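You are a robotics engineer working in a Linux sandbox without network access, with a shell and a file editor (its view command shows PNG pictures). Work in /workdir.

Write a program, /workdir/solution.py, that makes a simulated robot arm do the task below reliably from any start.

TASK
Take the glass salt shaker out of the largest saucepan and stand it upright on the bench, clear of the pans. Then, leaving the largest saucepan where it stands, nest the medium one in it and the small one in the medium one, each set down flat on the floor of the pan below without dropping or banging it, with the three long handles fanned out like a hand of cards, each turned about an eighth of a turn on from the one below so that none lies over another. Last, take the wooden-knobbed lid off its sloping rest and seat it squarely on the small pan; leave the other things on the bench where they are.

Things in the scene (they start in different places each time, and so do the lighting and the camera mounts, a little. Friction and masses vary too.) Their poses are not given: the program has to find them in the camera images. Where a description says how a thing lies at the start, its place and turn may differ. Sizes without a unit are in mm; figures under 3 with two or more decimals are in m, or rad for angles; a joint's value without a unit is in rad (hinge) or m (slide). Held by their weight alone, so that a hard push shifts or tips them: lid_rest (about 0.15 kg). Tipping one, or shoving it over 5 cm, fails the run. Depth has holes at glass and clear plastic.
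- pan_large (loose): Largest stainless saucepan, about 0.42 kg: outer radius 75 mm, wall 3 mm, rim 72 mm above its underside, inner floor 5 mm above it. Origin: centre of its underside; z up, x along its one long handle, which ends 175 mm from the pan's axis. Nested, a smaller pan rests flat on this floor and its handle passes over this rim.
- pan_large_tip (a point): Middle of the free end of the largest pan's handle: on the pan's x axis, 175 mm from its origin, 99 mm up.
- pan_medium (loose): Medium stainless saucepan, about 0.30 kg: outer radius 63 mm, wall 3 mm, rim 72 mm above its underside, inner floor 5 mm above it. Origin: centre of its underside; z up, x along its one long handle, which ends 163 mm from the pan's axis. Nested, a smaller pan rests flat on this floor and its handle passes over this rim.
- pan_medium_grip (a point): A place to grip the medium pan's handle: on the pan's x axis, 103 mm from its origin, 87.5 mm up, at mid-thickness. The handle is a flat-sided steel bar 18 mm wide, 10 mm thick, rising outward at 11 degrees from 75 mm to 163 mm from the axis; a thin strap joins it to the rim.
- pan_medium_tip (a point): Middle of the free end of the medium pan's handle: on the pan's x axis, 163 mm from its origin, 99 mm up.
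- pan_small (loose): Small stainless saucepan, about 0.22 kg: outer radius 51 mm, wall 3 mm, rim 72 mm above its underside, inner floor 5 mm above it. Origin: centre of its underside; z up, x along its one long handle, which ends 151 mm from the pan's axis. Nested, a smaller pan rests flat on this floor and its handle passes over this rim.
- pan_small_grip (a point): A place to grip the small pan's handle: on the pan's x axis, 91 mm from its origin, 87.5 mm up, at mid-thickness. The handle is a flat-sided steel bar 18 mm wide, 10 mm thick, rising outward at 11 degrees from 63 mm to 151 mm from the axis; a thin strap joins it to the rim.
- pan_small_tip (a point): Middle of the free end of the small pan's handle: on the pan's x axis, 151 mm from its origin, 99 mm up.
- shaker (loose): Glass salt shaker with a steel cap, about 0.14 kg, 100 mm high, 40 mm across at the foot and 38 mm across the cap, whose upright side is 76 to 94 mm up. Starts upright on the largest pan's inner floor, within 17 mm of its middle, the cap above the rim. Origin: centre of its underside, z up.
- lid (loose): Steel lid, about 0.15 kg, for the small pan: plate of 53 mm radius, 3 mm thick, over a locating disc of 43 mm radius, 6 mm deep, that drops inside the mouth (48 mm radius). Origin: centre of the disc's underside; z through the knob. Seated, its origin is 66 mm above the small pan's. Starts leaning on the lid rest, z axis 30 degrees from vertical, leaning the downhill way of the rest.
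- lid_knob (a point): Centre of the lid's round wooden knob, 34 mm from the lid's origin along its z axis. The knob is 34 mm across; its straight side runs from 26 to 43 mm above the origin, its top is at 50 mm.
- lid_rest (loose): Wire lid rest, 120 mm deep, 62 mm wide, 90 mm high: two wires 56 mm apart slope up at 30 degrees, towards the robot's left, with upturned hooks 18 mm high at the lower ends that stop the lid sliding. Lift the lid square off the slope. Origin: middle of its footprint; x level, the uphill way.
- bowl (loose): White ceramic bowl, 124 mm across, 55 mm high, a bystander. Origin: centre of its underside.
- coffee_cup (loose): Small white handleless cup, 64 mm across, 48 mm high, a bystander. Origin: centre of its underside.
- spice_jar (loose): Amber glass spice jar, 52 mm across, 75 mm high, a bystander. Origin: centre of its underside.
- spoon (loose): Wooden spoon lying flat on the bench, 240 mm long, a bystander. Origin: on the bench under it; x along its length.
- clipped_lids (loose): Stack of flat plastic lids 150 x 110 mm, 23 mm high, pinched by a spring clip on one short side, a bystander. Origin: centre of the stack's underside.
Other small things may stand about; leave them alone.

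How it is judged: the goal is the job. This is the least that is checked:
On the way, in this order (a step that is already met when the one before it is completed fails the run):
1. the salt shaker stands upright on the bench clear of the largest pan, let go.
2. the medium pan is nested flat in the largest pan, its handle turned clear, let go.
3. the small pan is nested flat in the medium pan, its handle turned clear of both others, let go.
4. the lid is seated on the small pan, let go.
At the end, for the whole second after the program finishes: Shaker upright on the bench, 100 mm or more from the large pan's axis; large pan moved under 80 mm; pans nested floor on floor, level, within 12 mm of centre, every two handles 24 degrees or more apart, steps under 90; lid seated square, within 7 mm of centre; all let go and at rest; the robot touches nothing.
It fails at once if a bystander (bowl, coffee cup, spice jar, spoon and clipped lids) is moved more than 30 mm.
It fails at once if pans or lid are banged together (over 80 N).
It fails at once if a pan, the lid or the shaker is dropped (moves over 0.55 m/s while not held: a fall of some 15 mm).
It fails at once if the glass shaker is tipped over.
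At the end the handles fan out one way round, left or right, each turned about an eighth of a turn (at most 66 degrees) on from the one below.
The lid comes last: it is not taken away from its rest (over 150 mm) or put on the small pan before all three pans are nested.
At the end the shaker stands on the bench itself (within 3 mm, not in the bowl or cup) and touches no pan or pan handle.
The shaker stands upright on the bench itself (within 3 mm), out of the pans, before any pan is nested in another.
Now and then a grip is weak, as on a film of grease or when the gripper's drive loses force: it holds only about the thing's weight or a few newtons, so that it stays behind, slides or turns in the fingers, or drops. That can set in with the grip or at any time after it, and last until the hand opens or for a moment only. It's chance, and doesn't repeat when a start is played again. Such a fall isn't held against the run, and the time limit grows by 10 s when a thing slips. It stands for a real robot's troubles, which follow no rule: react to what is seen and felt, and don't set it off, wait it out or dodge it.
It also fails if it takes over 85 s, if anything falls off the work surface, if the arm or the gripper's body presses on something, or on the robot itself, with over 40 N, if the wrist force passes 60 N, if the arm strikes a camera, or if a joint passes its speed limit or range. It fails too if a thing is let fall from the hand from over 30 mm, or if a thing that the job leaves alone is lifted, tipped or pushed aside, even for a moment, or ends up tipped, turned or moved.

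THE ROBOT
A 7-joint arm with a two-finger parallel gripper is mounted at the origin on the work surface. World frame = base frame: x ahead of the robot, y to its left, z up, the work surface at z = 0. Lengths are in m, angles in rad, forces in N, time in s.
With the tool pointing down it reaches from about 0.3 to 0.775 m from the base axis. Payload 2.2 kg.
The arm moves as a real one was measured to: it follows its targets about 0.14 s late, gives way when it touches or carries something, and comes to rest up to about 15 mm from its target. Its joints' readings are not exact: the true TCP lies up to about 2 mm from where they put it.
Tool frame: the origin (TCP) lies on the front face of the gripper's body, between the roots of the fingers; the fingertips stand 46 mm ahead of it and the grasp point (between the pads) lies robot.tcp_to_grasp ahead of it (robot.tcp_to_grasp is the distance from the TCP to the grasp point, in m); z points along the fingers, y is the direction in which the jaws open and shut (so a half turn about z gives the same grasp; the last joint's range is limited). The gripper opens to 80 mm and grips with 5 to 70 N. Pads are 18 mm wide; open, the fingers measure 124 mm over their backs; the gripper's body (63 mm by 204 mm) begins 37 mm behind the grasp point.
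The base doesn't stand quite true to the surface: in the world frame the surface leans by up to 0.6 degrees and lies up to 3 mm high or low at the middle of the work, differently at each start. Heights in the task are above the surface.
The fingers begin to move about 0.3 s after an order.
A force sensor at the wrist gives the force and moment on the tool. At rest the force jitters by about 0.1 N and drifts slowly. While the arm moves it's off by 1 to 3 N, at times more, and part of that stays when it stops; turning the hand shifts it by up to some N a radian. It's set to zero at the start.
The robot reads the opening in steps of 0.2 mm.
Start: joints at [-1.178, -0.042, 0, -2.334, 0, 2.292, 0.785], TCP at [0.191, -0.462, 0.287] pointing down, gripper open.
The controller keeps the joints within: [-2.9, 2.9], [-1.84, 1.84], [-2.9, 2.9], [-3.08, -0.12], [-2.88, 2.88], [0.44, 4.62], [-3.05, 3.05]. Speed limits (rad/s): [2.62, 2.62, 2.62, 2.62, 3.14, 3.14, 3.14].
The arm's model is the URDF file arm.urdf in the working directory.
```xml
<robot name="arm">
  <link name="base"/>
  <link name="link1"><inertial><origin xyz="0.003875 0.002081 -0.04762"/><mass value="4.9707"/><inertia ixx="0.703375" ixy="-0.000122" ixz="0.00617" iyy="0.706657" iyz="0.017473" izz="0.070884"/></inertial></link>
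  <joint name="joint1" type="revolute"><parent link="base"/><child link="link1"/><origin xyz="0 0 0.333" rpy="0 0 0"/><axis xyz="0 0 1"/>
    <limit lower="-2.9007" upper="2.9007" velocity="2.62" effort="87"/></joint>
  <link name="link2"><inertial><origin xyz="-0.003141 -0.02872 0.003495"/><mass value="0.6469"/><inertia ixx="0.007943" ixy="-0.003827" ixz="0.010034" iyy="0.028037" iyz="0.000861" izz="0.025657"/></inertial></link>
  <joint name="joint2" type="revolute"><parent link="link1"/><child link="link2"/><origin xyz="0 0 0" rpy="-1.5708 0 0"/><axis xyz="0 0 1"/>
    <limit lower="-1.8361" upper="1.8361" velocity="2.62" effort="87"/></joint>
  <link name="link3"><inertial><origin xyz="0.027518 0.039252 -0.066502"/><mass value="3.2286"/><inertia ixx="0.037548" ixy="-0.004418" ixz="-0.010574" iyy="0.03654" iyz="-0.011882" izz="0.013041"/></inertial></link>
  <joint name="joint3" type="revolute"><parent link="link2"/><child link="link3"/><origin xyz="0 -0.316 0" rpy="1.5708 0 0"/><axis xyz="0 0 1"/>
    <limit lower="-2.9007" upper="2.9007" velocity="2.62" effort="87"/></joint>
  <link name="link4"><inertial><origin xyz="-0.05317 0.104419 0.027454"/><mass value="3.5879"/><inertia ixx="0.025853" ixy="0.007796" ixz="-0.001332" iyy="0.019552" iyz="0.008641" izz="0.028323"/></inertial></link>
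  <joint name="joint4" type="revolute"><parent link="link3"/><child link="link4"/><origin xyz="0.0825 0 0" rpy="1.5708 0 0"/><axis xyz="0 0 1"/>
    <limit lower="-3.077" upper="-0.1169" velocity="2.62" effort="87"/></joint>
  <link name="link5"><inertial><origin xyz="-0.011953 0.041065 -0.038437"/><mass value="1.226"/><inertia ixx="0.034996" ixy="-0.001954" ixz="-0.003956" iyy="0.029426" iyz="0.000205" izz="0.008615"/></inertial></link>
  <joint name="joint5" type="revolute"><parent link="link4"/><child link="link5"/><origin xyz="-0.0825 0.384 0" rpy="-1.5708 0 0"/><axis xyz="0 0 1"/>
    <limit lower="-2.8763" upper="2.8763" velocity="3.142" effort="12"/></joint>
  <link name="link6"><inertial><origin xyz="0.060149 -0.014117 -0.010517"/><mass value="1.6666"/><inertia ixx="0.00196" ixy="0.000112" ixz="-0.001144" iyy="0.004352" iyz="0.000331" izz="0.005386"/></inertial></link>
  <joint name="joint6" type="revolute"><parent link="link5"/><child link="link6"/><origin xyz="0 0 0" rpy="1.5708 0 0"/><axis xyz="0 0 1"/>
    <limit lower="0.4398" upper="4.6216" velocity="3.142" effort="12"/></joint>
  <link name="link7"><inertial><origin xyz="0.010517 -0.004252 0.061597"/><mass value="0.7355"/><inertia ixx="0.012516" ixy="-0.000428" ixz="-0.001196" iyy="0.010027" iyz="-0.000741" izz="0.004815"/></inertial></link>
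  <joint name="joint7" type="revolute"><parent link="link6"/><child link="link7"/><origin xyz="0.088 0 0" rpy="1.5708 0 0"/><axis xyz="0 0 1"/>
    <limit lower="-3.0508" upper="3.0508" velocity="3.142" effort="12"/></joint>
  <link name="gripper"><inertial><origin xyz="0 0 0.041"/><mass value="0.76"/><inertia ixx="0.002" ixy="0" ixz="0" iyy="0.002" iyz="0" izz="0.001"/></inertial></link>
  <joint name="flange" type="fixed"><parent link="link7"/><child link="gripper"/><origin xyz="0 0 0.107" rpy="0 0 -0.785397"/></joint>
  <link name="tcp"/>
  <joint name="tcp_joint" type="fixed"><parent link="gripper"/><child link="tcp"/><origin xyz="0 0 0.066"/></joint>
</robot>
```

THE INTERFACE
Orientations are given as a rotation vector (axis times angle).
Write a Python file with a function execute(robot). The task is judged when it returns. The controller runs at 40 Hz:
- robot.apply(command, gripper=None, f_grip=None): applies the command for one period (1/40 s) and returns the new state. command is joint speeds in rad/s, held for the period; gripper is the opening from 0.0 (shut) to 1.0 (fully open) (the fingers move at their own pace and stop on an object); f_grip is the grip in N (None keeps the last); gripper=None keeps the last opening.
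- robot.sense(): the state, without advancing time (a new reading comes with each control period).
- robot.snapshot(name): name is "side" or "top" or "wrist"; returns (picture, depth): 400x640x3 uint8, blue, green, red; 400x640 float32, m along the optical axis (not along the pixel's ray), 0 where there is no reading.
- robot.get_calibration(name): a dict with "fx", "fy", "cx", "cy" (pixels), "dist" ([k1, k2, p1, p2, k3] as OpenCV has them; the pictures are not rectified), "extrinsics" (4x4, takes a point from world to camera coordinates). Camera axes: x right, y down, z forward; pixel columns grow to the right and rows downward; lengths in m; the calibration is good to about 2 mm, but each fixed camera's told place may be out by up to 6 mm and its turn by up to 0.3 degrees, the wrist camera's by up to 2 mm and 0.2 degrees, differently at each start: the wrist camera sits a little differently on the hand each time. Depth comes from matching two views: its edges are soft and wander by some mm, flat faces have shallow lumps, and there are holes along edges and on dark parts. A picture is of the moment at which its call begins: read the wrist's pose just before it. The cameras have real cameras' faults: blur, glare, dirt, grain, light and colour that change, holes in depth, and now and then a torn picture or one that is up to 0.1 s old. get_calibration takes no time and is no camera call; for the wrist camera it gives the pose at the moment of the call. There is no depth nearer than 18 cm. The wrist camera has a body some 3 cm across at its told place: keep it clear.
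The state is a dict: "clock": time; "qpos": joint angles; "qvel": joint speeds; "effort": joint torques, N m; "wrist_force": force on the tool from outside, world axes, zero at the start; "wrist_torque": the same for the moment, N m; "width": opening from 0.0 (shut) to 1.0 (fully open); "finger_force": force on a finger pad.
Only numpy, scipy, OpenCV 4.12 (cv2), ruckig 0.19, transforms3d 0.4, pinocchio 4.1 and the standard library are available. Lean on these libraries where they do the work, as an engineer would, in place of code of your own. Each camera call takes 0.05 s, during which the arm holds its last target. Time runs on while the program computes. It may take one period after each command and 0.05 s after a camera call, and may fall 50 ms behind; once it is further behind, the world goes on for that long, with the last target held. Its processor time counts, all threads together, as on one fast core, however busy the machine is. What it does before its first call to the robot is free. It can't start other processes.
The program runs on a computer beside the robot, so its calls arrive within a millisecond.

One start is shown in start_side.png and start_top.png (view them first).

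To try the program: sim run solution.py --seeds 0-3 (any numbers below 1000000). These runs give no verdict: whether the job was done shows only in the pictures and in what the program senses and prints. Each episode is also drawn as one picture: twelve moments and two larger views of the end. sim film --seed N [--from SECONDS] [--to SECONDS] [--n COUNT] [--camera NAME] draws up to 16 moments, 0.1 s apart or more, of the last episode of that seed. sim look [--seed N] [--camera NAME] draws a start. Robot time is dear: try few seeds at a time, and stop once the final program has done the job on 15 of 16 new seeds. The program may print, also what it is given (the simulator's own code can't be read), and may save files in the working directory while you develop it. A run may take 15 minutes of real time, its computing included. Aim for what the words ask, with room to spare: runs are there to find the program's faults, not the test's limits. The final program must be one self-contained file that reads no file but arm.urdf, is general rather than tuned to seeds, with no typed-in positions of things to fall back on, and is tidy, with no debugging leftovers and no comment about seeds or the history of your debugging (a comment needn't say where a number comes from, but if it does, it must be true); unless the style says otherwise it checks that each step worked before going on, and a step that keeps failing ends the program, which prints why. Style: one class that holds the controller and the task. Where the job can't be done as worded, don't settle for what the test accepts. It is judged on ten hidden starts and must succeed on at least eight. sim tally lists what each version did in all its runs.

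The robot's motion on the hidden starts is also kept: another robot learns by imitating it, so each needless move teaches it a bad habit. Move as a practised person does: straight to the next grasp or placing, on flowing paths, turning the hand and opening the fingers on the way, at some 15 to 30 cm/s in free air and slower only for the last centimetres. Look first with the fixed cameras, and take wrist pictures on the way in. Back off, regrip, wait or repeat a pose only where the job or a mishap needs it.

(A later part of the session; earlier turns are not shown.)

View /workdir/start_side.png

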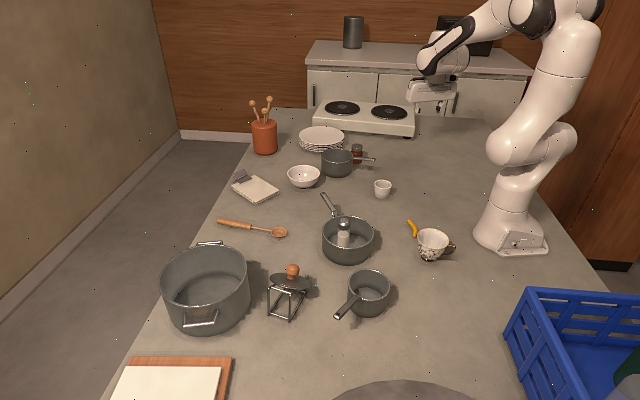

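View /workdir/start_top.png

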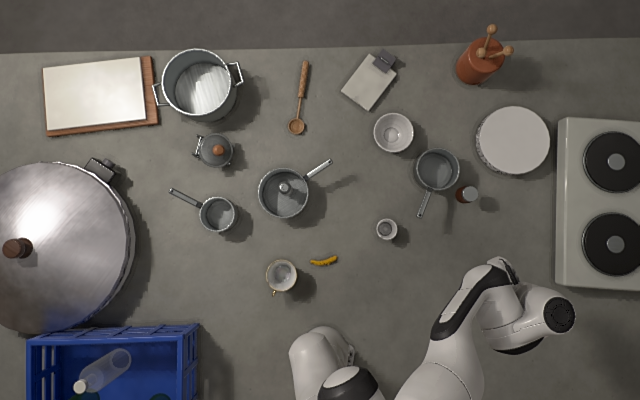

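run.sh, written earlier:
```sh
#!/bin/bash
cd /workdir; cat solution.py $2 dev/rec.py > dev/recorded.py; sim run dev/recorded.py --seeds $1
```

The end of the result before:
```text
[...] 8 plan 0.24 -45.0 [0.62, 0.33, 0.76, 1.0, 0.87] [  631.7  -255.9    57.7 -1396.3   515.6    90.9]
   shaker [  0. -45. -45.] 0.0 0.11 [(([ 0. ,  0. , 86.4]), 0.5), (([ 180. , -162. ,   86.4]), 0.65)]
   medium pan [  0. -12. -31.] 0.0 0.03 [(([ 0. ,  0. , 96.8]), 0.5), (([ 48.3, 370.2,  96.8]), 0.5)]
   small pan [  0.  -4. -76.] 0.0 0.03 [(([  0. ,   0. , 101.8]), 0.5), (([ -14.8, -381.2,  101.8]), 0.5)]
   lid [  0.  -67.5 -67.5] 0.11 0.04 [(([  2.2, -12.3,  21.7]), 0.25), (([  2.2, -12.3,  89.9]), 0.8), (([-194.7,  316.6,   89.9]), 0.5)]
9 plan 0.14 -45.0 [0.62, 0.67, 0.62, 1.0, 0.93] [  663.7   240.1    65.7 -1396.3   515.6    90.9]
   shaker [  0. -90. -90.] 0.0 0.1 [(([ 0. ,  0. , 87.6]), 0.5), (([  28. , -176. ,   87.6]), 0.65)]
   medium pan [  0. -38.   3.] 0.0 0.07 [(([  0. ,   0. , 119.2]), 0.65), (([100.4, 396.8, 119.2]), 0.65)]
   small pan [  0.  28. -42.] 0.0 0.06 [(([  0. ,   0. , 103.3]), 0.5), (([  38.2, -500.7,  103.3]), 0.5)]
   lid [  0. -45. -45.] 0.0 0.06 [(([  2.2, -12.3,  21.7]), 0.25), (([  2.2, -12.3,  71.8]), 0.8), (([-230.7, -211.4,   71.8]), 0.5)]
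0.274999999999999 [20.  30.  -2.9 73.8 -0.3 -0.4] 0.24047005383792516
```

```bash
cd /workdir; time dev/run.sh 1-4; grep -h "lower\|EXC" ev/r[1-4].txt
```

```text
seed 1: ran (40.06 s, 4.26 s of it while the program computed)
  peaks (forces smoothed over 0.04 s; joint_speed as a share of its limit): {'wrist_N': 4.55, 'joint_speed': 0.57}
  printed:
    At 12.2 s the medium pan didn't come up with the hand.
    At 19.5 s the medium pan didn't come up with the hand.
    At 26.9 s the medium pan didn't come up with the hand.
    At 34.1 s the medium pan didn't come up with the hand.
    Stopped: the medium pan didn't come up with the hand, after 4 tries.
    record 4 pics 30 final (from large): [-221.2  198.7    2.2   21.2] [-248.  -512.    -0.8    8.2] [ -3.1 168.7   0.3  52.2] [155.7 -19.9  56.1 -27.8]
seed 2: ran (38.6 s, 3.95 s of it while the program computed)
  peaks (forces smoothed over 0.04 s; joint_speed as a share of its limit): {'wrist_N': 6.95, 'joint_speed': 0.57}
  printed:
    At 11.0 s the medium pan didn't come up with the hand.
    At 19.8 s the medium pan didn't come up with the hand.
    At 26.2 s the medium pan didn't come up with the hand.
    At 32.7 s the medium pan didn't come up with the hand.
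    Stopped: the medium pan didn't come up with the hand, after 4 tries.
    record 3 pics 28 final (from large): [-307.9 -238.8   -2.8  -51.5] [-96.  316.    1.6 166.6] [-210.  -157.6   -1.8   96.6] [ 143.7 -211.9   50.4   16.6]
seed 3: ran (35.8 s, 4.28 s of it while the program computed)
  peaks (forces smoothed over 0.04 s; joint_speed as a share of its limit): {'wrist_N': 5.57, 'joint_speed': 0.34}
  printed:
    At 10.4 s the medium pan didn't come up with the hand.
    At 16.9 s the medium pan didn't come up with the hand.
    At 23.6 s the medium pan didn't come up with the hand.
    At 30.0 s the medium pan didn't come up with the hand.
    Stopped: the medium pan didn't come up with the hand, after 4 tries.
    record 2 pics 27 final (from large): [  -7.9 -344.1   -0.6  -47.1] [-192.   312.    -1.9 -174.1] [  98.3 -100.3    0.7  117.9] [ 92.3 232.1  59.   17.9]
seed 4: ran (36.2 s, 4.88 s of it while the program computed)
  peaks (forces smoothed over 0.04 s; joint_speed as a share of its limit): {'wrist_N': 5.51, 'joint_speed': 0.3}
  printed:
    At 10.3 s the medium pan didn't come up with the hand.
    At 17.0 s the medium pan didn't come up with the hand.
    At 23.8 s the medium pan didn't come up with the hand.
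    At 30.1 s the medium pan didn't come up with the hand.
    Stopped: the medium pan didn't come up with the hand, after 4 tries.
    record 1 pics 28 final (from large): [-211.2  311.1   -0.1 -150.5] [-120.  -300.     1.5   94. ] [-177.3  144.7   -0.7  -94. ] [  -4.2  249.2   58.4 -154. ]
seed 1 drawn, picture: /workdir/pics/film_16_1.png
seed 2 drawn, picture: /workdir/pics/film_16_2.png
seed 3 drawn, picture: /workdir/pics/film_16_3.png
seed 4 drawn, picture: /workdir/pics/film_16_4.png
4 run
  5.58-  6.96 lower ['shaker'] 82ms (None, ([-0.7, -0.1, -2.1]))
 10.01- 10.33 follow [] 23ms EXC
 10.61- 11.66 lower ['medium pan'] 55ms (None, ([-0. , -0.4, -0.1]))
 16.71- 17.03 follow [] 17ms EXC
 17.31- 18.38 lower ['medium pan'] 54ms (None, ([ 0.1, -0.2, -0.3]))
 23.46- 23.78 follow [] 21ms EXC
 24.06- 25.11 lower ['medium pan'] 76ms (None, ([ 0. , -0.5, -0.2]))
 29.79- 30.12 follow [] 17ms EXC
 30.39- 31.44 lower ['medium pan'] 83ms (None, ([-0. , -0.4, -0.2]))
  5.33-  6.63 lower ['shaker'] 90ms (None, ([ 0. , -0.5, -0.6]))
 10.11- 10.43 follow [] 15ms EXC
 10.71- 11.76 lower ['medium pan'] 58ms (None, ([-0.1,  0. ,  0.1]))
 16.57- 16.90 follow [] 17ms EXC
 17.18- 18.23 lower ['medium pan'] 54ms (None, ([-0.2,  0. ,  0.1]))
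 23.30- 23.62 follow [] 24ms EXC
 23.90- 24.95 lower ['medium pan'] 72ms (None, ([-0.2,  0.1,  0.1]))
 29.68- 30.01 follow [] 17ms EXC
 30.28- 31.28 lower ['medium pan'] 54ms (None, ([-0.4, -0. ,  1.1]))
  4.97-  6.35 lower ['shaker'] 78ms (None, ([-0.7, -0.5, -0.5]))
  9.67- 10.99 follow [] 74ms EXC
 13.29- 14.77 lower ['medium pan'] 70ms (None, ([-0.3, -1.7,  2.6]))
 19.49- 19.82 follow [] 16ms EXC
 20.09- 21.17 lower ['medium pan'] 74ms (None, ([-0.3,  0.1, -1. ]))
 25.92- 26.24 follow [] 19ms EXC
 26.52- 27.59 lower ['medium pan'] 58ms (None, ([-0.3,  0.1, -1. ]))
 32.34- 32.67 follow [] 18ms EXC
 32.94- 34.02 lower ['medium pan'] 90ms (None, ([-0.3,  0.1, -1. ]))
  6.00-  7.33 lower ['shaker'] 79ms (None, ([-0.6, -0.1, -1.2]))
 11.40- 12.20 follow [] 46ms EXC
 12.72- 13.75 lower ['medium pan'] 49ms (None, ([-0.2,  0.1, -0.2]))
 18.66- 19.46 follow [] 47ms EXC
 19.98- 21.01 lower ['medium pan'] 55ms (None, ([-0.4,  0.2, -0.5]))
 26.15- 26.95 follow [] 50ms EXC
 27.48- 28.50 lower ['medium pan'] 55ms (None, ([-0.5,  0.2, -0.6]))
 33.27- 34.07 follow [] 46ms EXC
 34.59- 35.62 lower ['medium pan'] 71ms (None, ([-0.5,  0.2, -0.6]))

real	1m33.718s
user	0m0.052s
sys	0m0.008s
```

```bash
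cd /workdir; python3 dev/plot.py 4 0 21; grep -v "fit" ev/r3.txt | head -40; grep "fit" ev/r3.txt | head -60;  python3 - <<'E'
import pickle,numpy as np
np.set_printoptions(precision=2,suppress=True,linewidth=220)
for k in (1,2,3,4):
    log=pickle.load(open(f'runs/r{k}.pkl','rb'))['log']
    for i in range(1,len(log)):
        if log[i]['lifted'] and not log[i-1]['lifted']: print(k,np.array([-s['mom']*np.cos(s['hold'].yaw) for s in log[i-26:i+8]]))
E
```

View /workdir/dev/a.png

```text
  0.19-  0.62 survey [] 914ms [([504. , -64. ,  -0.7, 264. ,   0. ,   0. ]), ([ 440. , -272. ,   -2.5,  210. ,    0. ,    0. ]), ([408. , 252. ,   0.9,  70. ,   0. ,   0. ]), ([504. , -68. ,   4.3,   0. ,   0. ,   0. ]), ([ 647.7, -275.9,   49.7,  -80. ,   29.5,    5.2])]
  0.62-  0.72 plan [] 116ms (np.float64(-45.0), [([-22.5, -22.5]), ([30., 39.]), ([ 70., 174.]), ([100., 100.])])
  0.72-  3.65 pick ['shaker'] 225ms 
  3.65-  3.65 free_spot ['shaker'] 10ms 
  3.65-  3.73 carry_path ['shaker'] 65ms [(([498.3, -67.7, 180.3]), 0.5), (([ 284. , -220. ,  180.3]), 0.8)]
  3.73-  3.92 secure ['shaker'] 12ms 
  3.92-  4.97 follow [] 59ms 
  4.97-  6.35 lower ['shaker'] 78ms (None, ([-0.7, -0.5, -0.5]))
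  6.38-  6.45 plan [] 86ms (np.float64(-45.0), [([30. , 38.4]), ([ 70. , 173.4]), ([100., 100.])])
  6.45-  7.33 withdraw ['shaker'] 50ms 
  7.65-  9.38 pick ['medium pan'] 176ms 
  9.38-  9.57 carry_path ['medium pan'] 233ms [(([ 347.7, -318.3,   88.4]), 0.25), (([ 420.4, -360.3,   88.4]), 0.25), (([ 420.4, -360.3,  213. ]), 0.4), (([ 417.2, -125. ,  213. ]), 0.65)]
  9.57-  9.67 secure ['medium pan'] 5ms 
  9.67- 10.99 follow [] 74ms EXC
 11.27- 11.27 free_spot ['medium pan'] 15ms 
 11.27- 13.29 follow [] 90ms 
 13.29- 14.77 lower ['medium pan'] 70ms (None, ([-0.3, -1.7,  2.6]))
 11.27- 14.77 put_aside ['medium pan'] 202ms 
 16.84- 17.40 search ['medium pan'] 728ms 
 10.99- 17.60 recover ['medium pan'] 1117ms 
 17.60- 17.68 plan [] 94ms (np.float64(45.0), [([ 31.2, 128.4]), ([70. , -6.6]), ([0., 0.])])
 17.68- 19.20 pick ['medium pan'] 170ms 
 19.20- 19.27 carry_path ['medium pan'] 84ms [(([ 100.3, -352.5,  205. ]), 0.65), (([ 553.4, -140.7,  205. ]), 0.65)]
 19.27- 19.49 secure ['medium pan'] 12ms 
 19.49- 19.82 follow [] 16ms EXC
 20.09- 21.17 lower ['medium pan'] 74ms (None, ([-0.3,  0.1, -1. ]))
 20.09- 21.17 put_aside ['medium pan'] 76ms 
 23.27- 23.82 search ['medium pan'] 676ms 
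 19.82- 24.02 recover ['medium pan'] 942ms 
 24.02- 24.11 plan [] 94ms (np.float64(45.0), [([ 31.3, 128.4]), ([70. , -6.6]), ([0., 0.])])
 24.11- 25.63 pick ['medium pan'] 190ms 
 25.63- 25.69 carry_path ['medium pan'] 67ms [(([ 101.4, -353.7,  205. ]), 0.65), (([ 553.4, -140.7,  205. ]), 0.65)]
 25.69- 25.92 secure ['medium pan'] 11ms 
 25.92- 26.24 follow [] 19ms EXC
 26.52- 27.59 lower ['medium pan'] 58ms (None, ([-0.3,  0.1, -1. ]))
 26.52- 27.59 put_aside ['medium pan'] 61ms 
 29.69- 30.26 search ['medium pan'] 703ms 
 26.24- 30.46 recover ['medium pan'] 972ms 
 30.46- 30.54 plan [] 97ms (np.float64(45.0), [([ 32.1, 128.4]), ([70. , -6.6]), ([0., 0.])])
 30.54- 32.07 pick ['medium pan'] 154ms 
  2.27-  2.27 fit ['large pan'] 19ms (1372, ([493.1, -64.5,  -2.3, 263.4,   0.5,  -0.2]))
  2.30-  2.30 fit ['shaker'] 8ms (197, ([498.4, -67.9,   2. ,   0. ,  -0. ,  -0. ]))
  2.40-  2.40 fit ['large pan'] 12ms (1554, ([493.2, -64.9,  -2.3, 263.4,   0.4,  -0.2]))
  2.42-  2.42 fit ['shaker'] 8ms (154, ([498.2, -67.6,   2.3,   0. ,  -0. ,  -0. ]))
  7.53-  7.53 fit ['shaker'] 12ms (105, ([ 283.2, -222.3,   -4.1,   -0. ,   -0. ,    0. ]))
  7.62-  7.62 fit ['shaker'] 7ms (105, ([ 283.1, -222.3,   -4.1,    0. ,   -0. ,    0. ]))
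  7.95-  7.95 fit ['medium pan'] 12ms (0, ([ 434.4, -262.7,   -4. ,  215. ,    6. ,    1.7]))
  8.05-  8.05 fit ['medium pan'] 19ms (596, ([ 430.5, -268. ,   -4. ,  211.2,    0.2,   -0.1]))
  8.15-  8.15 fit ['medium pan'] 12ms (695, ([ 430.7, -267.9,   -3.9,  211.3,    0.3,   -0.1]))
 16.84- 16.84 fit ['medium pan'] 9ms (1292, ([ 183.8, -303. ,   -5.2,  211.8,    0.2,   -0.1]))
 16.84- 16.84 fit ['medium pan'] 10ms (1429, ([ 183.8, -303. ,   -5. ,  210.7,    0.2,   -0.2]))
 16.84- 16.84 fit ['medium pan'] 9ms (1317, ([ 183.8, -302.9,   -5.2,  211.7,    0.1,   -0.2]))
 16.84- 16.84 fit ['medium pan'] 13ms (342, ([ 179.1, -303.6,   -5. ,  212.1,   -0.3,    3.7]))
 16.84- 16.84 fit ['medium pan'] 10ms (1096, ([ 183.8, -302.8,   -5.2,  210.6,    0.3,   -0.1]))
 16.84- 16.90 fit ['medium pan'] 12ms (1097, ([ 183.6, -303.1,   -5.2,  211.8,   -0.1,   -0. ]))
 16.90- 16.90 fit ['medium pan'] 12ms (1298, ([ 183.7, -302.9,   -5.2,  211.8,    0.2,   -0.1]))
 16.90- 16.90 fit ['medium pan'] 15ms (1248, ([ 183.8, -302.9,   -5.1,  211.7,    0.1,   -0.1]))
 16.90- 16.90 fit ['medium pan'] 9ms (1301, ([ 183.7, -302.8,   -5.2,  211.8,    0.3,   -0.1]))
 16.90- 16.90 fit ['medium pan'] 11ms (1342, ([ 183.9, -303.2,   -5. ,  211.8,   -0.1,   -0.3]))
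 16.90- 16.90 fit ['medium pan'] 9ms (1296, ([ 183.7, -302.9,   -5.2,  211.8,    0.2,   -0.1]))
 16.95- 16.95 fit ['medium pan'] 11ms (1587, ([ 183.7, -303.1,   -5.2,  211.6,    0.1,   -0. ]))
 16.95- 16.95 fit ['medium pan'] 9ms (1293, ([ 183.7, -302.8,   -5.2,  211.8,    0.2,   -0.1]))
 16.95- 16.95 fit ['medium pan'] 10ms (1555, ([ 183.9, -303.1,   -4.9,  211.6,    0.2,   -0.2]))
 16.95- 16.95 fit ['medium pan'] 9ms (1318, ([ 183.7, -302.8,   -5.2,  211.7,    0.2,   -0.1]))
 16.95- 16.95 fit ['medium pan'] 10ms (1459, ([ 183.7, -303.1,   -5.2,  211.7,    0.1,   -0.1]))
 16.95- 17.00 fit ['medium pan'] 9ms (1300, ([ 183.7, -302.8,   -5.2,  211.8,    0.2,   -0.1]))
 17.00- 17.00 fit ['medium pan'] 13ms (1229, ([ 183.9, -303.7,   -5.1,  211.2,    0.3,    0. ]))
 17.00- 17.00 fit ['medium pan'] 9ms (1294, ([ 183.8, -302.9,   -5.2,  211.8,    0.2,   -0.1]))
 17.00- 17.00 fit ['medium pan'] 10ms (0, ([ 131.9, -309.6,   30.6,  213.6,   -7.2,   67.9]))
 17.00- 17.00 fit ['medium pan'] 9ms (0, ([ 130.7, -310.9,   30.3,  215.3,  -10.5,   67.2]))
 17.00- 17.00 fit ['medium pan'] 9ms (0, ([ 135.7, -328.4,   25.9,  203.9,  -30.5,   57.1]))
 17.00- 17.05 fit ['medium pan'] 9ms (0, ([ 139.6, -324.3,   24.3,  202.7,  -28.2,   57.4]))
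 17.05- 17.05 fit ['medium pan'] 13ms (0, ([ 163. , -338.4,   23.3,  201.8,  -52.4,   26.9]))
 17.05- 17.05 fit ['medium pan'] 10ms (0, ([ 162.5, -340. ,   25.1,  200.3,  -55.6,   32.2]))
 17.05- 17.05 fit ['medium pan'] 12ms (1367, ([ 183.8, -303.1,   -5. ,  211.8,   -0.1,   -0.3]))
 17.05- 17.05 fit ['medium pan'] 9ms (1321, ([ 183.7, -302.8,   -5.2,  211.7,    0.2,   -0.1]))
 17.05- 17.10 fit ['medium pan'] 10ms (1503, ([ 184. , -303.1,   -5. ,  211.7,    0.1,   -0.3]))
 17.10- 17.10 fit ['medium pan'] 9ms (1321, ([ 183.7, -302.8,   -5.2,  211.7,    0.2,   -0.1]))
 17.10- 17.10 fit ['medium pan'] 10ms (1509, ([ 184.2, -302.7,   -4.8,  211.5,    0.7,   -0.7]))
 17.10- 17.10 fit ['medium pan'] 9ms (1327, ([ 183.7, -302.9,   -5.2,  211.7,    0.2,   -0.1]))
 17.10- 17.10 fit ['medium pan'] 10ms (0, ([ 182.7, -282.8,   16.5,  211.6,   38.6,   -1.1]))
 17.10- 17.10 fit ['medium pan'] 9ms (1263, ([ 184. , -303.5,   -5.1,  210.4,    0.2,   -0.1]))
 17.10- 17.15 fit ['medium pan'] 12ms (0, ([ 143.8, -290.4,   24.3,  218.7,   22.1,   54.4]))
 17.15- 17.15 fit ['medium pan'] 10ms (0, ([ 141.4, -283.8,   26.4,  217.2,   27.2,   59.2]))
 17.15- 17.15 fit ['medium pan'] 9ms (0, ([-15.1, -53.2,   2.6, 211.2,   2.7,  -0. ]))
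 17.15- 17.15 fit ['medium pan'] 8ms (0, ([-15.8, -64.9,   3.3, 211.2,   6.2,  -1.1]))
 17.15- 17.15 fit ['medium pan'] 7ms (0, ([-15. , -54.5,   3.7, 212.6,   5.2,  -0.3]))
 17.15- 17.15 fit ['medium pan'] 8ms (0, ([-17.2, -56.7,   4.3, 212.5,   6.3,  -1.2]))
 17.15- 17.15 fit ['medium pan'] 7ms (0, ([-14.5, -54.3,   2.7, 211.6,   2.9,   0.1]))
 17.15- 17.20 fit ['medium pan'] 10ms (0, ([-16.9, -59.3,   4. , 211.5,   6.4,  -1.2]))
 17.20- 17.20 fit ['medium pan'] 8ms (0, ([-14.6, -52.9,   1.5, 211.8,   0.5,   0.3]))
 17.20- 17.20 fit ['medium pan'] 10ms (0, ([-18.9, -52. ,   4.7, 211.8,   6.1,  -1.1]))
 17.20- 17.20 fit ['medium pan'] 8ms (0, ([-12.7, -49.7,   4.4, 210.9,   5.3,  -0.9]))
 17.20- 17.20 fit ['medium pan'] 8ms (0, ([-17.1, -52.6,   4.6, 210.9,   6. ,  -1.1]))
 17.20- 17.20 fit ['medium pan'] 8ms (0, ([ 23.2, -71.9,  33.1, 202.9, -74.5, -68.6]))
 17.20- 17.25 fit ['medium pan'] 8ms (0, ([ 21. , -64.7,  46.3, 202.7, -73.6, -67.9]))
 17.25- 17.25 fit ['medium pan'] 8ms (0, ([ 23.8, -72.7,  26.2, 201. , -75.5, -68. ]))
 17.25- 17.25 fit ['medium pan'] 9ms (0, ([ 20. , -65.4,  47. , 201.7, -73.6, -68. ]))
 17.25- 17.25 fit ['medium pan'] 7ms (0, ([-15.4, -52.1,   7.2, 211.7,  16.9,   2. ]))
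 17.25- 17.25 fit ['medium pan'] 8ms (0, ([-15.8, -65.3,   3.3, 211.3,   6.3,  -1.1]))
Traceback (most recent call last):
  File "/workdir/dev/plot.py", line 5, in <module>
    k=int(sys.argv[1]); L=pickle.load(open(f'runs/r{k}.pkl','rb')); log=L['log']
                          ~~~~~~~~~~~^^^^^^^^^^^^^^^^^^^^^^^^^^^^^
ModuleNotFoundError: No module named 'program'
Traceback (most recent call last):
  File "<stdin>", line 4, in <module>
ModuleNotFoundError: No module named 'program'
```

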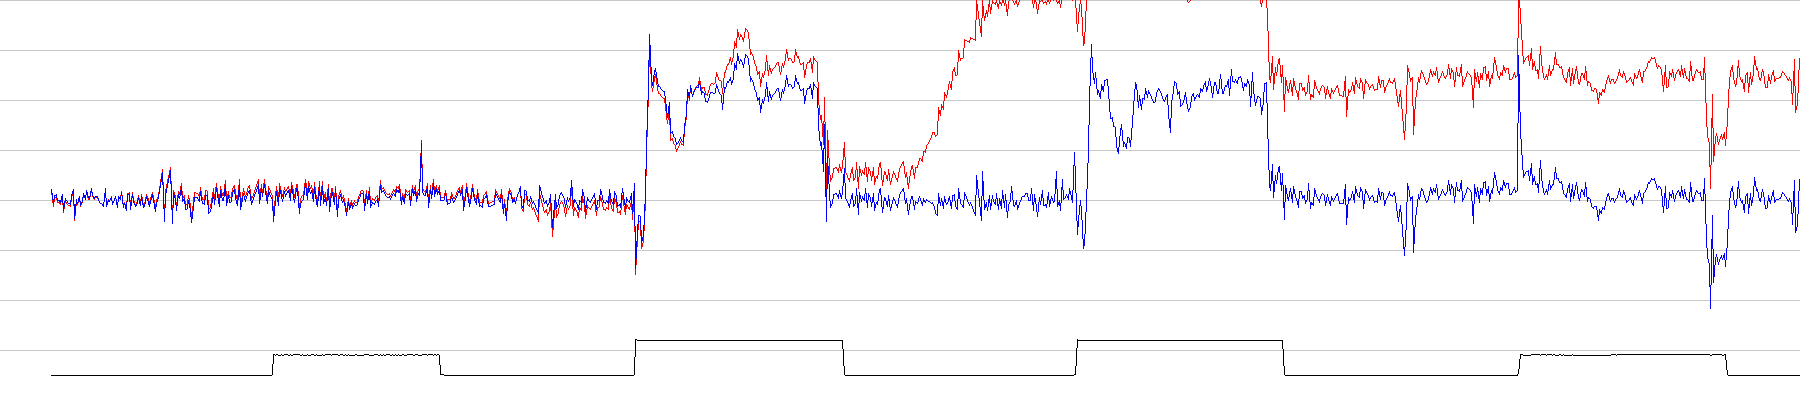

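```bash
cd /workdir; echo "from solution import *" > dev/program.py; python3 dev/plot.py 4 0 21; cat > dev/t5.py <<'E'
import sys,time; sys.path.insert(0,'.')
from solution import *
from armsim import Fake
import pickle
np.set_printoptions(precision=2,suppress=True,linewidth=220)
for k in (1,2,3,4):
    log=pickle.load(open(f'runs/r{k}.pkl','rb'))['log']
    for i in range(1,len(log)):
        if log[i]['lifted'] and not log[i-1]['lifted']: print(k,np.array([-s['mom']*np.cos(s['hold'].yaw) for s in log[i-26:i+8]]))
L=pickle.load(open('runs/r3.pkl','rb')); c=PanNester(Fake()); c.clutter=L['clutter']
for t in c.things: t.pose=L['final'][t.name]
c.medium.pose=np.array([.4306,-.268,-.004,np.radians(211.2),0,0]); c.hold=Hold(c.medium.grips[0],-np.pi,0)
st=c.hand_for(c.medium.pose,c.hold); tree=c.obstacles(c.medium,c.poses()); o=c.carried_outline(c.medium); low=st+.006*UP
print(c.clearance(tree,o,low)*1e3)
for far in (.024,.036,.048,.06,.084):
    print(far,[(round(c.clearance(tree,o,low,a)*1e3),round(c.clearance(tree,o,a,a+.11*UP)*1e3)) for a in [low+far*np.array([np.cos(h),np.sin(h),0,0,0,0]) for h in np.radians(np.arange(0,360,30))]])
im=np.zeros((700,700,3),'u1')
for P,col in ((tree.data,(255,255,255)),(c.to_world(st,o),(0,0,255))):
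    ij=np.int32(350-(P[:,:2]-c.medium.pose[:2])*1500); m=((ij>=0)&(ij<700)).all(1); im[ij[m,0],ij[m,1]]=col
cv2.imwrite('dev/b.png',cv2.dilate(im,np.ones((2,2))))
E
python3 dev/t5.py
```

View /workdir/dev/a.png

View /workdir/dev/b.png

```text
1 [ 0.    0.01 -0.   -0.    0.01  0.01  0.02 -0.    0.02  0.03 -0.01  0.1   0.02 -0.05 -0.1  -0.1  -0.06 -0.04 -0.09 -0.04  0.05  0.18  0.4   0.49  0.33  0.24  0.33  0.38  0.37  0.28  0.2   0.27  0.26  0.25]
1 [ 0.01 -0.03  0.   -0.02 -0.02  0.01 -0.01 -0.    0.02 -0.   -0.01 -0.    0.07 -0.04 -0.1  -0.03  0.03 -0.05 -0.09 -0.05  0.04  0.2   0.43  0.49  0.31  0.26  0.29  0.39  0.38  0.28  0.23  0.27  0.27  0.26]
1 [-0.01  0.01 -0.   -0.02  0.01 -0.02 -0.   -0.02 -0.01 -0.    0.01  0.09  0.05 -0.06 -0.09 -0.02  0.02 -0.06 -0.12 -0.04  0.02  0.21  0.41  0.51  0.3   0.24  0.33  0.39  0.38  0.28  0.2   0.26  0.25  0.27]
1 [-0.01 -0.01 -0.02  0.01 -0.01 -0.01  0.03 -0.01  0.01 -0.01 -0.02  0.04  0.04  0.15  0.03 -0.05 -0.05 -0.04 -0.1  -0.07  0.04  0.18  0.43  0.49  0.34  0.24  0.31  0.41  0.37  0.27  0.22  0.25  0.3   0.27]
2 [-0.07 -0.05  0.05  0.05  0.07  0.07  0.05  0.05  0.08  0.07  0.06  0.08  0.13  0.09  0.09  0.14  0.21  0.16 -0.03 -0.02  0.08  0.21  0.39  0.53  0.43  0.38  0.38  0.41  0.35  0.3   0.28  0.29  0.3   0.3 ]
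2 [ 0.07  0.09  0.05  0.05  0.08  0.06  0.06  0.05  0.06  0.06  0.04  0.06  0.07  0.13  0.19  0.11  0.06 -0.04 -0.02 -0.01  0.09  0.2   0.43  0.5   0.41  0.33  0.37  0.37  0.37  0.31  0.25  0.28  0.32  0.3 ]
2 [ 0.07  0.07  0.07  0.06  0.06  0.06  0.05  0.07  0.08  0.06  0.06  0.07  0.07 -0.05  0.15  0.1   0.08 -0.02 -0.03 -0.01  0.08  0.2   0.41  0.53  0.43  0.33  0.36  0.38  0.37  0.26  0.27  0.3   0.3   0.28]
2 [ 0.06  0.08  0.06  0.04  0.07  0.05  0.06  0.09  0.04  0.06  0.08  0.07  0.15 -0.08  0.09  0.1   0.06 -0.05 -0.03 -0.01  0.07  0.19  0.38  0.52  0.4   0.33  0.36  0.38  0.35  0.28  0.24  0.3   0.32  0.27]
3 [ 0.08  0.1   0.09  0.07  0.1   0.05  0.06  0.09  0.08  0.07  0.06  0.07  0.05  0.09  0.05  0.08  0.06  0.08  0.05  0.03  0.03 -0.02 -0.01 -0.03 -0.02  0.39  0.47  0.16  0.16  0.28  0.25  0.17  0.21  0.22]
3 [ 0.05  0.07  0.05  0.05  0.06  0.05  0.07  0.05  0.04  0.06  0.04  0.04  0.04  0.05  0.05  0.04 -0.04 -0.01  0.01  0.09  0.21  0.38  0.34  0.26  0.28  0.32  0.32  0.28  0.29  0.25  0.26  0.23  0.21  0.21]
3 [ 0.02  0.08  0.02  0.05  0.05  0.06  0.05  0.03  0.04  0.05  0.05  0.09  0.09 -0.02 -0.02  0.01 -0.06 -0.02  0.03  0.09  0.2   0.37  0.35  0.26  0.26  0.35  0.32  0.29  0.28  0.24  0.24  0.23  0.23  0.21]
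3 [ 0.06  0.06  0.04  0.05  0.07  0.04  0.04  0.04  0.04  0.04  0.04  0.06  0.06 -0.   -0.03 -0.   -0.03 -0.02  0.03  0.09  0.22  0.37  0.33  0.23  0.27  0.31  0.31  0.29  0.29  0.25  0.23  0.23  0.24  0.22]
4 [-0.08 -0.02  0.03  0.1   0.25  0.21  0.13  0.15  0.17  0.16  0.17  0.16  0.18  0.19  0.18  0.19  0.21  0.17  0.22  0.21  0.19  0.18  0.15  0.2   0.2   0.21  0.21  0.18  0.21  0.18  0.16  0.15  0.13  0.12]
4 [-0.06 -0.03  0.03  0.16  0.24  0.19  0.14  0.13  0.2   0.16  0.13  0.16  0.19  0.19  0.18  0.19  0.18  0.2   0.21  0.21  0.22  0.19  0.22  0.17  0.2   0.23  0.19  0.25  0.22  0.15  0.15  0.16  0.13  0.15]
4 [-0.06 -0.    0.05  0.16  0.24  0.2   0.14  0.18  0.18  0.16  0.13  0.17  0.2   0.16  0.19  0.21  0.18  0.21  0.19  0.19  0.2   0.18  0.21  0.17  0.19  0.21  0.2   0.22  0.22  0.15  0.15  0.18  0.13  0.16]
4 [-0.05 -0.01  0.05  0.19  0.24  0.21  0.11  0.16  0.18  0.16  0.11  0.14  0.17  0.19  0.16  0.18  0.19  0.18  0.21  0.21  0.18  0.22  0.22  0.17  0.19  0.23  0.21  0.2   0.24  0.16  0.16  0.18  0.14  0.13]
15.350290332921528
0.024 [(8, 1), (12, 2), (11, 3), (12, 3), (13, 2), (15, 3), (9, 4), (3, 3), (4, 4), (4, 4), (4, 1), (4, 2)]
0.036 [(6, 3), (9, 2), (8, 1), (7, 2), (2, 1), (7, 3), (3, 3), (3, 12), (3, 6), (4, 5), (3, 1), (6, 2)]
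0.048 [(7, 1), (10, 1), (7, 1), (4, 1), (2, 1), (1, 1), (2, 2), (5, 15), (3, 5), (5, 8), (1, 9), (7, 2)]
0.06 [(7, 0), (7, 1), (5, 1), (4, 2), (1, 2), (2, 1), (3, 3), (3, 3), (4, 6), (4, 8), (2, 12), (7, 2)]
0.084 [(6, 1), (6, 1), (2, 2), (1, 1), (2, 2), (1, 2), (1, 1), (4, 13), (3, 8), (4, 4), (2, 20), (7, 12)]
```

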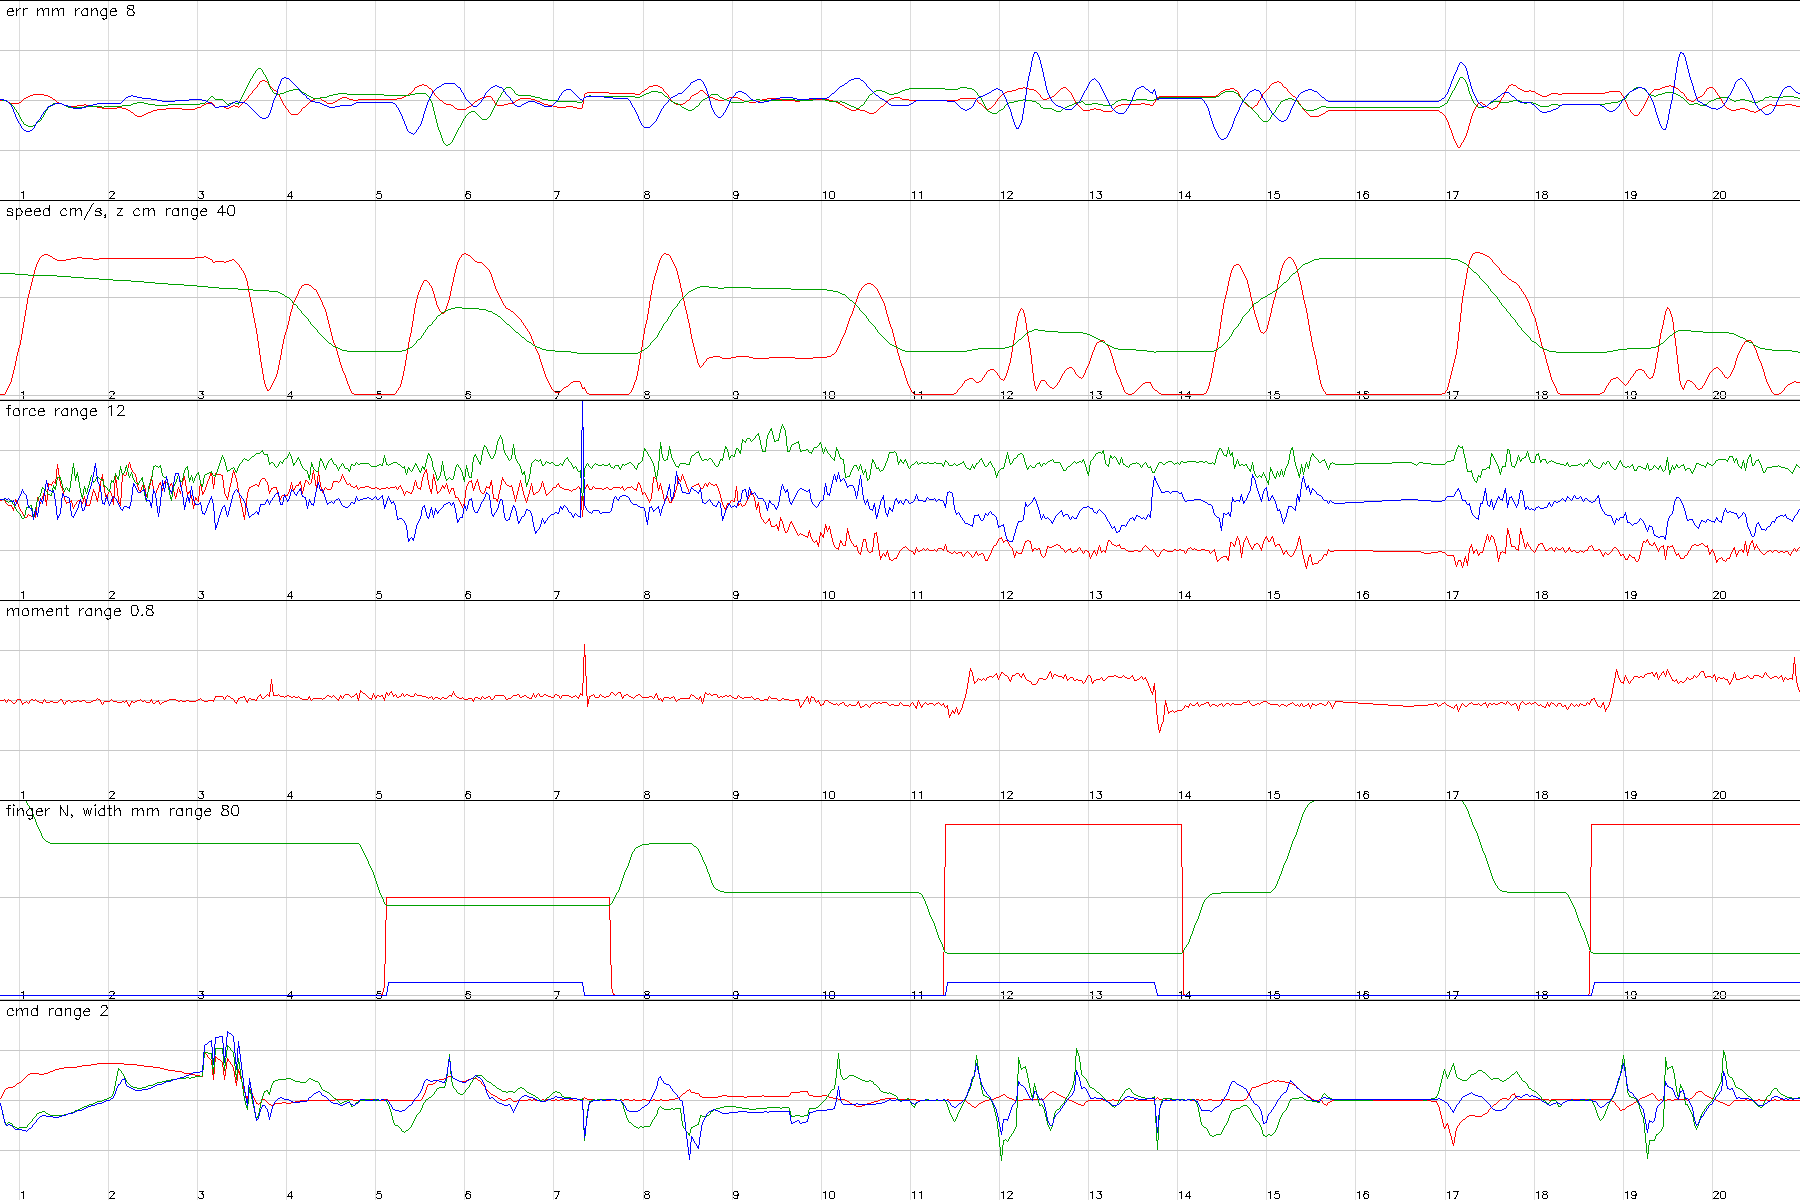

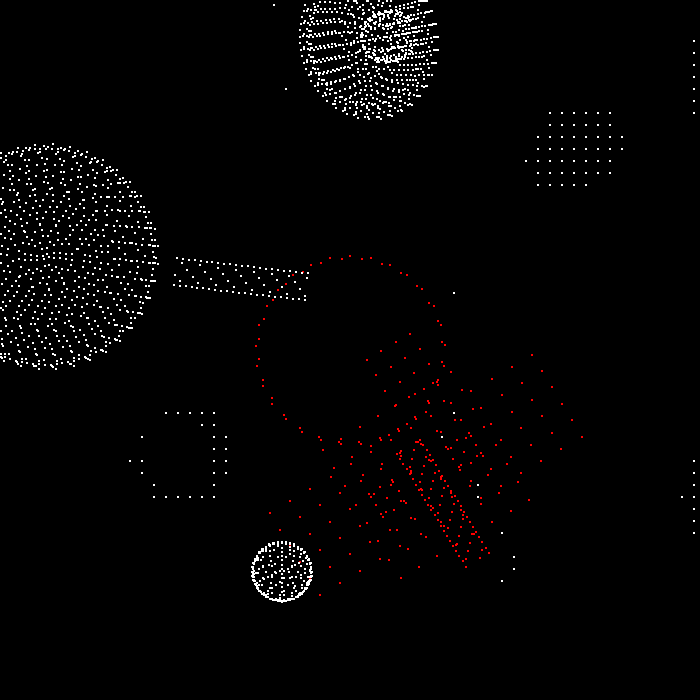

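```bash
cd /workdir; head -14 ev/r4.txt; PYTHONPATH=dev python3 - <<'E'
from ed import *
rep('''        heights[self.footprints(self.things, grow=3)] = 0
''','''        # What stands up and is neither a known thing nor the soft fringe of one is clutter.
        heights[self.footprints(self.things, grow=3)] = 0
        blobs = ndimage.label(~(heights < 0.015))[0]
        heights[(blobs > 0) & ~np.isin(blobs, blobs[~self.footprints(self.things, grow=7)])] = 0
''')
between("        # A pan held out by","    def pick(",'''        # A pan held out by its handle twists the wrist, and that twist goes when it swings down.
        # The sensor's zero wanders as the hand turns, so the twist to expect follows it slowly.
        if self.planned()[2] - self.picked_at[2] > 0.018:
            twist = self.twist_of(thing)
            if max(self.moments[-1] * np.sign(twist), self.moments[-2] * np.sign(twist)) \\
                    < (self.empty_moment + 0.4 * twist) * np.sign(twist):
                raise Mishap(thing, "turned in the fingers")
            self.empty_moment += np.clip(0.2 * (self.moments[-1] - twist - self.empty_moment), -0.015, 0.015)

''')
between("        if self.planned()[2] - self.picked_at[2] > 0.018:","    def pick(",'''        if self.planned()[2] - self.picked_at[2] > 0.018:
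            twist = -np.cos(self.hold.yaw) * 9.81 * thing.mass * 0.8 * self.hold.point[0]
            felt = (np.array(self.moments)[-2:] - self.empty_moment) / twist
            if felt.max() < 0.4:
                raise Mishap(thing, "turned in the fingers")
            self.empty_moment += np.clip(0.2 * (felt[-1] - 1) * twist, -0.015, 0.015)

''')
rep("self.empty_moment = self.lifted_at = None","self.empty_moment = 0.0")
rep("self.hold, self.picked_at, self.lifted_at = hold, grasp, None","self.hold, self.picked_at = hold, grasp")
rep('''        if not self.aligned:
            self.align_maps(large_before, view)
        self.until(lambda: self.time_left() < 0.65)''','''        self.until(lambda: self.time_left() < 0.7)''')
rep('''        self.empty_moment = np.mean(list(self.moments)[-4:])
''','''        self.empty_moment = np.mean(list(self.moments)[-4:])
        if not self.aligned:
            self.align_maps(view)
''')
rep("        large_before = self.large.pose\n","")
rep("def align_maps(self, large_before, view)","def align_maps(self, view)")
rep("large_before[:3]","self.large_from_above[:3]")
rep("        # What stands up","        self.large_from_above = self.large.pose.copy()\n\n        # What stands up")
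rep("self.bench = self.clutter = self.busy = None","self.bench = self.clutter = self.busy = self.large_from_above = None")
rep("self.time_left() < 0.95","self.time_left() < 1.05")
rep("JOINT_SPEED = 1.5, 4.0","JOINT_SPEED = 1.8, 4.5")
rep('''            options = [(0.0, Hold(thing.grips[0], yaw - pose[3], 0.0), [0.0])
''','''            turns = [0.0, -0.6, 0.6, -1.2, 1.2] if thing is self.shaker else [0.0]
            options = [(0.0, Hold(thing.grips[0], yaw - pose[3], 0.0), turns)
''')
rep('''                if thing is self.shaker:
                    ways.append((penalty, hold, pick, place))
                elif self.reachable(place):
                    ways.append((penalty + 8 * self.stretch(place) + tightness(hand, place),
                                 hold, pick, place))
''','''                stretch = self.stretch(place)
                if stretch < np.inf:
                    ways.append((penalty + 8 * stretch + tightness(hand, place), hold, pick, place))
''')
rep("cost = cost + 8 * np.maximum(0.04 - spare, 0)","cost = cost + 6 * np.maximum(0.06 - thing.radius - spare, 0) + 3 * np.maximum(0.03 - spare, 0)")
between("        spare = self.room(taken)","        tree, outline = self.obstacles(thing, self.poses()), self.carried",'''        room, from_base = self.room(taken), self.distances_from(np.zeros(2))
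        cost = cost + 6 * np.maximum(max(0.06, thing.radius + 0.025) - room, 0)
        cost[(room < max(0.04, thing.radius + 0.012)) | (from_base < 0.35) | (from_base > 0.72)] = np.inf
''')
rep('''        points = view[2][self.above_bench(view[2]) > 0.008]
''','''        fits = [self.fit(thing, thing.pose, view)]
        points = view[2][self.above_bench(view[2]) > 0.008]
''')
rep('''        fits = [self.fit(thing, thing.pose, view)]
        for label in np.argsort(-np.bincount(labels))[:2]:
            if np.sum(labels == label) < 60:
                break
''','''        for label in np.argsort(-np.bincount(labels))[:2]:
            if np.sum(labels == label) < 60 or any(support for support, _ in fits):
                break
''')
between("        for height in (0.28, 0.34, 0.40):","            above[3] = self.easy_yaw",'''        for height in (0.23, 0.31, 0.39):
            above = np.r_[self.to_world(thing.pose, thing.grips[0] / 2)[:2], height, here[3], 0, 0]
''')
save()
r=open('dev/rec.py').read()
r=r.replace("hold=o.hold,lifted=o.lifted_at","hold=o.hold and tuple(o.hold),empty=o.empty_moment,picked=o.picked_at")
r=r.replace("k=len(_os.listdir('runs'));","k=len(_os.listdir('runs'))\n        while 1:\n            try: open(f'runs/r{k}.pkl','x'); break\n            except FileExistsError: k+=1\n       ")
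open('dev/rec.py','w').write(r)
E
cat > dev/marg.py <<'E'
import sys,pickle,numpy as np
for k in sys.argv[1:]:
    log=pickle.load(open(f'runs/r{k}.pkl','rb'))['log']; out={}
    for a,s in zip(log,log[1:]):
        if s['held'] and 'pan' in s['held'] and s['plan'][2]-s['picked'][2]>.025:
            tw=-np.cos(s['hold'][1])*9.81*(.3 if s['held'][0]=='m' else .22)*.8*s['hold'][0][0]
            out.setdefault(s['held'],[]).append(max((a['mom']-s['empty'])/tw,(s['mom']-s['empty'])/tw))
    print(k,{n:(round(float(min(v)),2),round(float(np.mean(v[:8])),2)) for n,v in out.items()})
E
OMP_NUM_THREADS=1 python3 dev/t3.py | sed 's/array//g' | grep -v "shaker\|lid"
```

```text
  0.32-  0.63 survey [] 885ms [([524. , 176. ,   0.2, 308. ,   0. ,   0. ]), ([308. , 388. ,   3.5, 328. ,   0. ,   0. ]), ([ 276. , -336. ,   -0.6,  316. ,    0. ,    0. ]), ([540. , 176. ,   5.1,   0. ,   0. ,   0. ]), ([679.7, 156.1,  56.3, -80. ,  29.5,   5.2])]
  0.63-  0.76 plan [] 227ms (np.float64(-45.0), [([0., 0.]), ([148.,  83.]), ([136.,  38.]), ([45., 45.])])
  3.13-  3.13 fit ['large pan'] 13ms (1172, ([532. , 183.3,  -0.7, 307.3,   0.1,   0.4]))
  3.16-  3.16 fit ['shaker'] 7ms (126, ([550.3, 188.8,   2.9,   0. ,  -0. ,   0. ]))
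  3.26-  3.26 fit ['large pan'] 13ms (1562, ([526.7, 164.6,   0.1, 305.6,   0. ,   0.6]))
  3.28-  3.28 fit ['shaker'] 8ms (178, ([545.2, 170.2,   4.6,  -0. ,  -0. ,   0. ]))
  3.38-  3.38 fit ['large pan'] 13ms (1691, ([530.1, 172.9,  -0.2, 307.4,   0.1,   0.5]))
  3.41-  3.41 fit ['shaker'] 9ms (157, ([548.6, 178.4,   4.3,   0. ,  -0. ,   0. ]))
  3.51-  3.51 fit ['large pan'] 14ms (1841, ([526.7, 164.8,   0.3, 307.3,   0.2,   0.6]))
  3.53-  3.53 fit ['shaker'] 13ms (112, ([544.9, 170.4,   4.8,  -0. ,   0. ,   0. ]))
  3.63-  3.63 fit ['large pan'] 24ms (1869, ([530. , 171.3,  -0.3, 308.1,   0.2,   0.5]))
  0.76-  4.83 pick ['shaker'] 422ms 
  4.83-  4.83 free_spot ['shaker'] 13ms 
  4.83-  4.90 carry_path ['shaker'] 92ms [(([545.1, 170.3, 177.8]), 0.5), (([528. , 340. , 177.8]), 0.65)]
0 plan 0.2 45.0 [0.67, 0.69, 0.69, 1.0, 0.9] [  696.   -147.5    56.  -1570.8   523.6     0. ]
   medium pan [  0. -76. -53.] 0.0 0.03 [(([ 0. ,  0. , 99.1]), 0.5), (([ -6.9, 291.3,  99.1]), 0.5)]
   small pan [ 0. 68. -8.] 0.0 0.04 [(([  0. ,   0. , 123.3]), 0.65), (([  71. , -290.4,  123.3]), 0.65)]
1 plan 0.23 45.0 [0.66, 0.71, 0.61, 1.0, 1.0] [  603.6   279.     64.3 -1221.7   492.    179.1]
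   medium pan [  0. -56. 139.] 0.0 0.03 [(([ 0. ,  0. , 96.4]), 0.5), (([  80.6, -175.9,   96.4]), 0.5)]
   small pan [0. 8. 4.] 0.0 0.02 [(([  0. ,   0. , 100.6]), 0.5), (([123.3, 302.9, 100.6]), 0.5)]
2 plan 0.23 -45.0 [0.53, 0.72, 0.69, 1.0, 1.0] [  664.3   252.1    62.2 -1745.3   515.6   -90.9]
   medium pan [ 0. 12. 17.] 0.0 0.04 [(([  0. ,   0. , 121.1]), 0.65), (([  6.1, 343.8, 121.1]), 0.65)]
   small pan [  0.  66. 152.] 0.0 0.03 [(([  0. ,   0. , 103.9]), 0.5), (([  68.3, -356. ,  103.9]), 0.5)]
3 plan 0.18 -45.0 [0.63, 0.7, 0.72, 1.0, 0.77] [  643.6  -273.     57.  -1221.7   492.    179.1]
   medium pan [ 0. 30. 39.] 0.0 0.07 [(([0., 0., 6.]), 0.25), (([-24.,   0.,   6.]), 0.25), (([-24. ,   0. , 130.7]), 0.3), (([ 72.6, 195.5, 130.7]), 0.65)]
   small pan [  0.  70. 174.] 0.0 0.05 [(([  0. ,   0. , 100.6]), 0.5), (([ -36.3, -394.7,  100.6]), 0.5)]
4 plan 0.19 -45.0 [0.65, 0.6, 0.74, 1.0, 0.97] [  680.3   156.1    56.3 -1745.3   515.6   -90.9]
   medium pan [  0. 148.  83.] 0.0 0.03 [(([ 0. ,  0. , 93.6]), 0.5), (([ 125.9, -252.9,   93.6]), 0.5)]
   small pan [  0. 136.  38.] 0.0 0.05 [(([  0. ,   0. , 126.9]), 0.65), (([102.8, 519.8, 126.9]), 0.65)]
5 plan 0.21 45.0 [0.67, 0.66, 0.74, 1.0, 0.97] [  632.   -231.5    56.1 -1570.8   523.6     0. ]
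   medium pan [  0. -12.  37.] 0.0 0.03 [(([  0. ,   0. , 100.2]), 0.5), (([ 58.6, 422.5, 100.2]), 0.5)]
   small pan [ 0. 16. 82.] 0.0 0.03 [(([ 0. ,  0. , 98.5]), 0.5), (([   6.6, -261.3,   98.5]), 0.5)]
6 plan 0.19 -45.0 [0.64, 0.69, 0.57, 1.0, 0.97] [  660.   -227.5    59.2 -1570.8   523.6     0. ]
   medium pan [  0. -36.   1.] 0.0 0.03 [(([ 0. ,  0. , 97.5]), 0.5), (([ 129.5, -178.7,   97.5]), 0.5)]
   small pan [  0.  24. 136.] 0.0 0.04 [(([  0. ,   0. , 114.9]), 0.5), (([-81.7, 520.5, 114.9]), 0.5)]
7 plan 0.31 -45.0 [0.63, 0.69, 0.62, 1.0, 1.0] [  524.3  -351.9    61.7 -1745.3   515.6   -90.9]
   medium pan [  0.  26. -91.] 0.0 0.03 [(([ 0. ,  0. , 95.3]), 0.5), (([ 11.1, 152.5,  95.3]), 0.5)]
   small pan [ 0. 24. 44.] 0.0 0.03 [(([  0. ,   0. , 104.1]), 0.5), (([ -92.8, -400.5,  104.1]), 0.5)]
8 plan 0.2 -45.0 [0.62, 0.33, 0.76, 1.0, 0.87] [  631.7  -255.9    57.7 -1396.3   515.6    90.9]
   medium pan [  0. -12. -31.] 0.0 0.03 [(([ 0. ,  0. , 96.8]), 0.5), (([ 48.3, 370.2,  96.8]), 0.5)]
   small pan [  0.  -4. -76.] 0.0 0.04 [(([  0. ,   0. , 101.8]), 0.5), (([ -14.8, -381.2,  101.8]), 0.5)]
9 plan 0.2 -45.0 [0.62, 0.67, 0.62, 1.0, 0.93] [  663.7   240.1    65.7 -1396.3   515.6    90.9]
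   medium pan [  0. -38.   3.] 0.0 0.05 [(([  0. ,   0. , 119.2]), 0.65), (([100.4, 396.8, 119.2]), 0.65)]
   small pan [  0.  28. -42.] 0.0 0.04 [(([  0. ,   0. , 103.3]), 0.5), (([  38.2, -500.7,  103.3]), 0.5)]
0.274999999999999 [19.9 30.  -3.  73.7 -0.  -0.2] 0.24047005383792516
```

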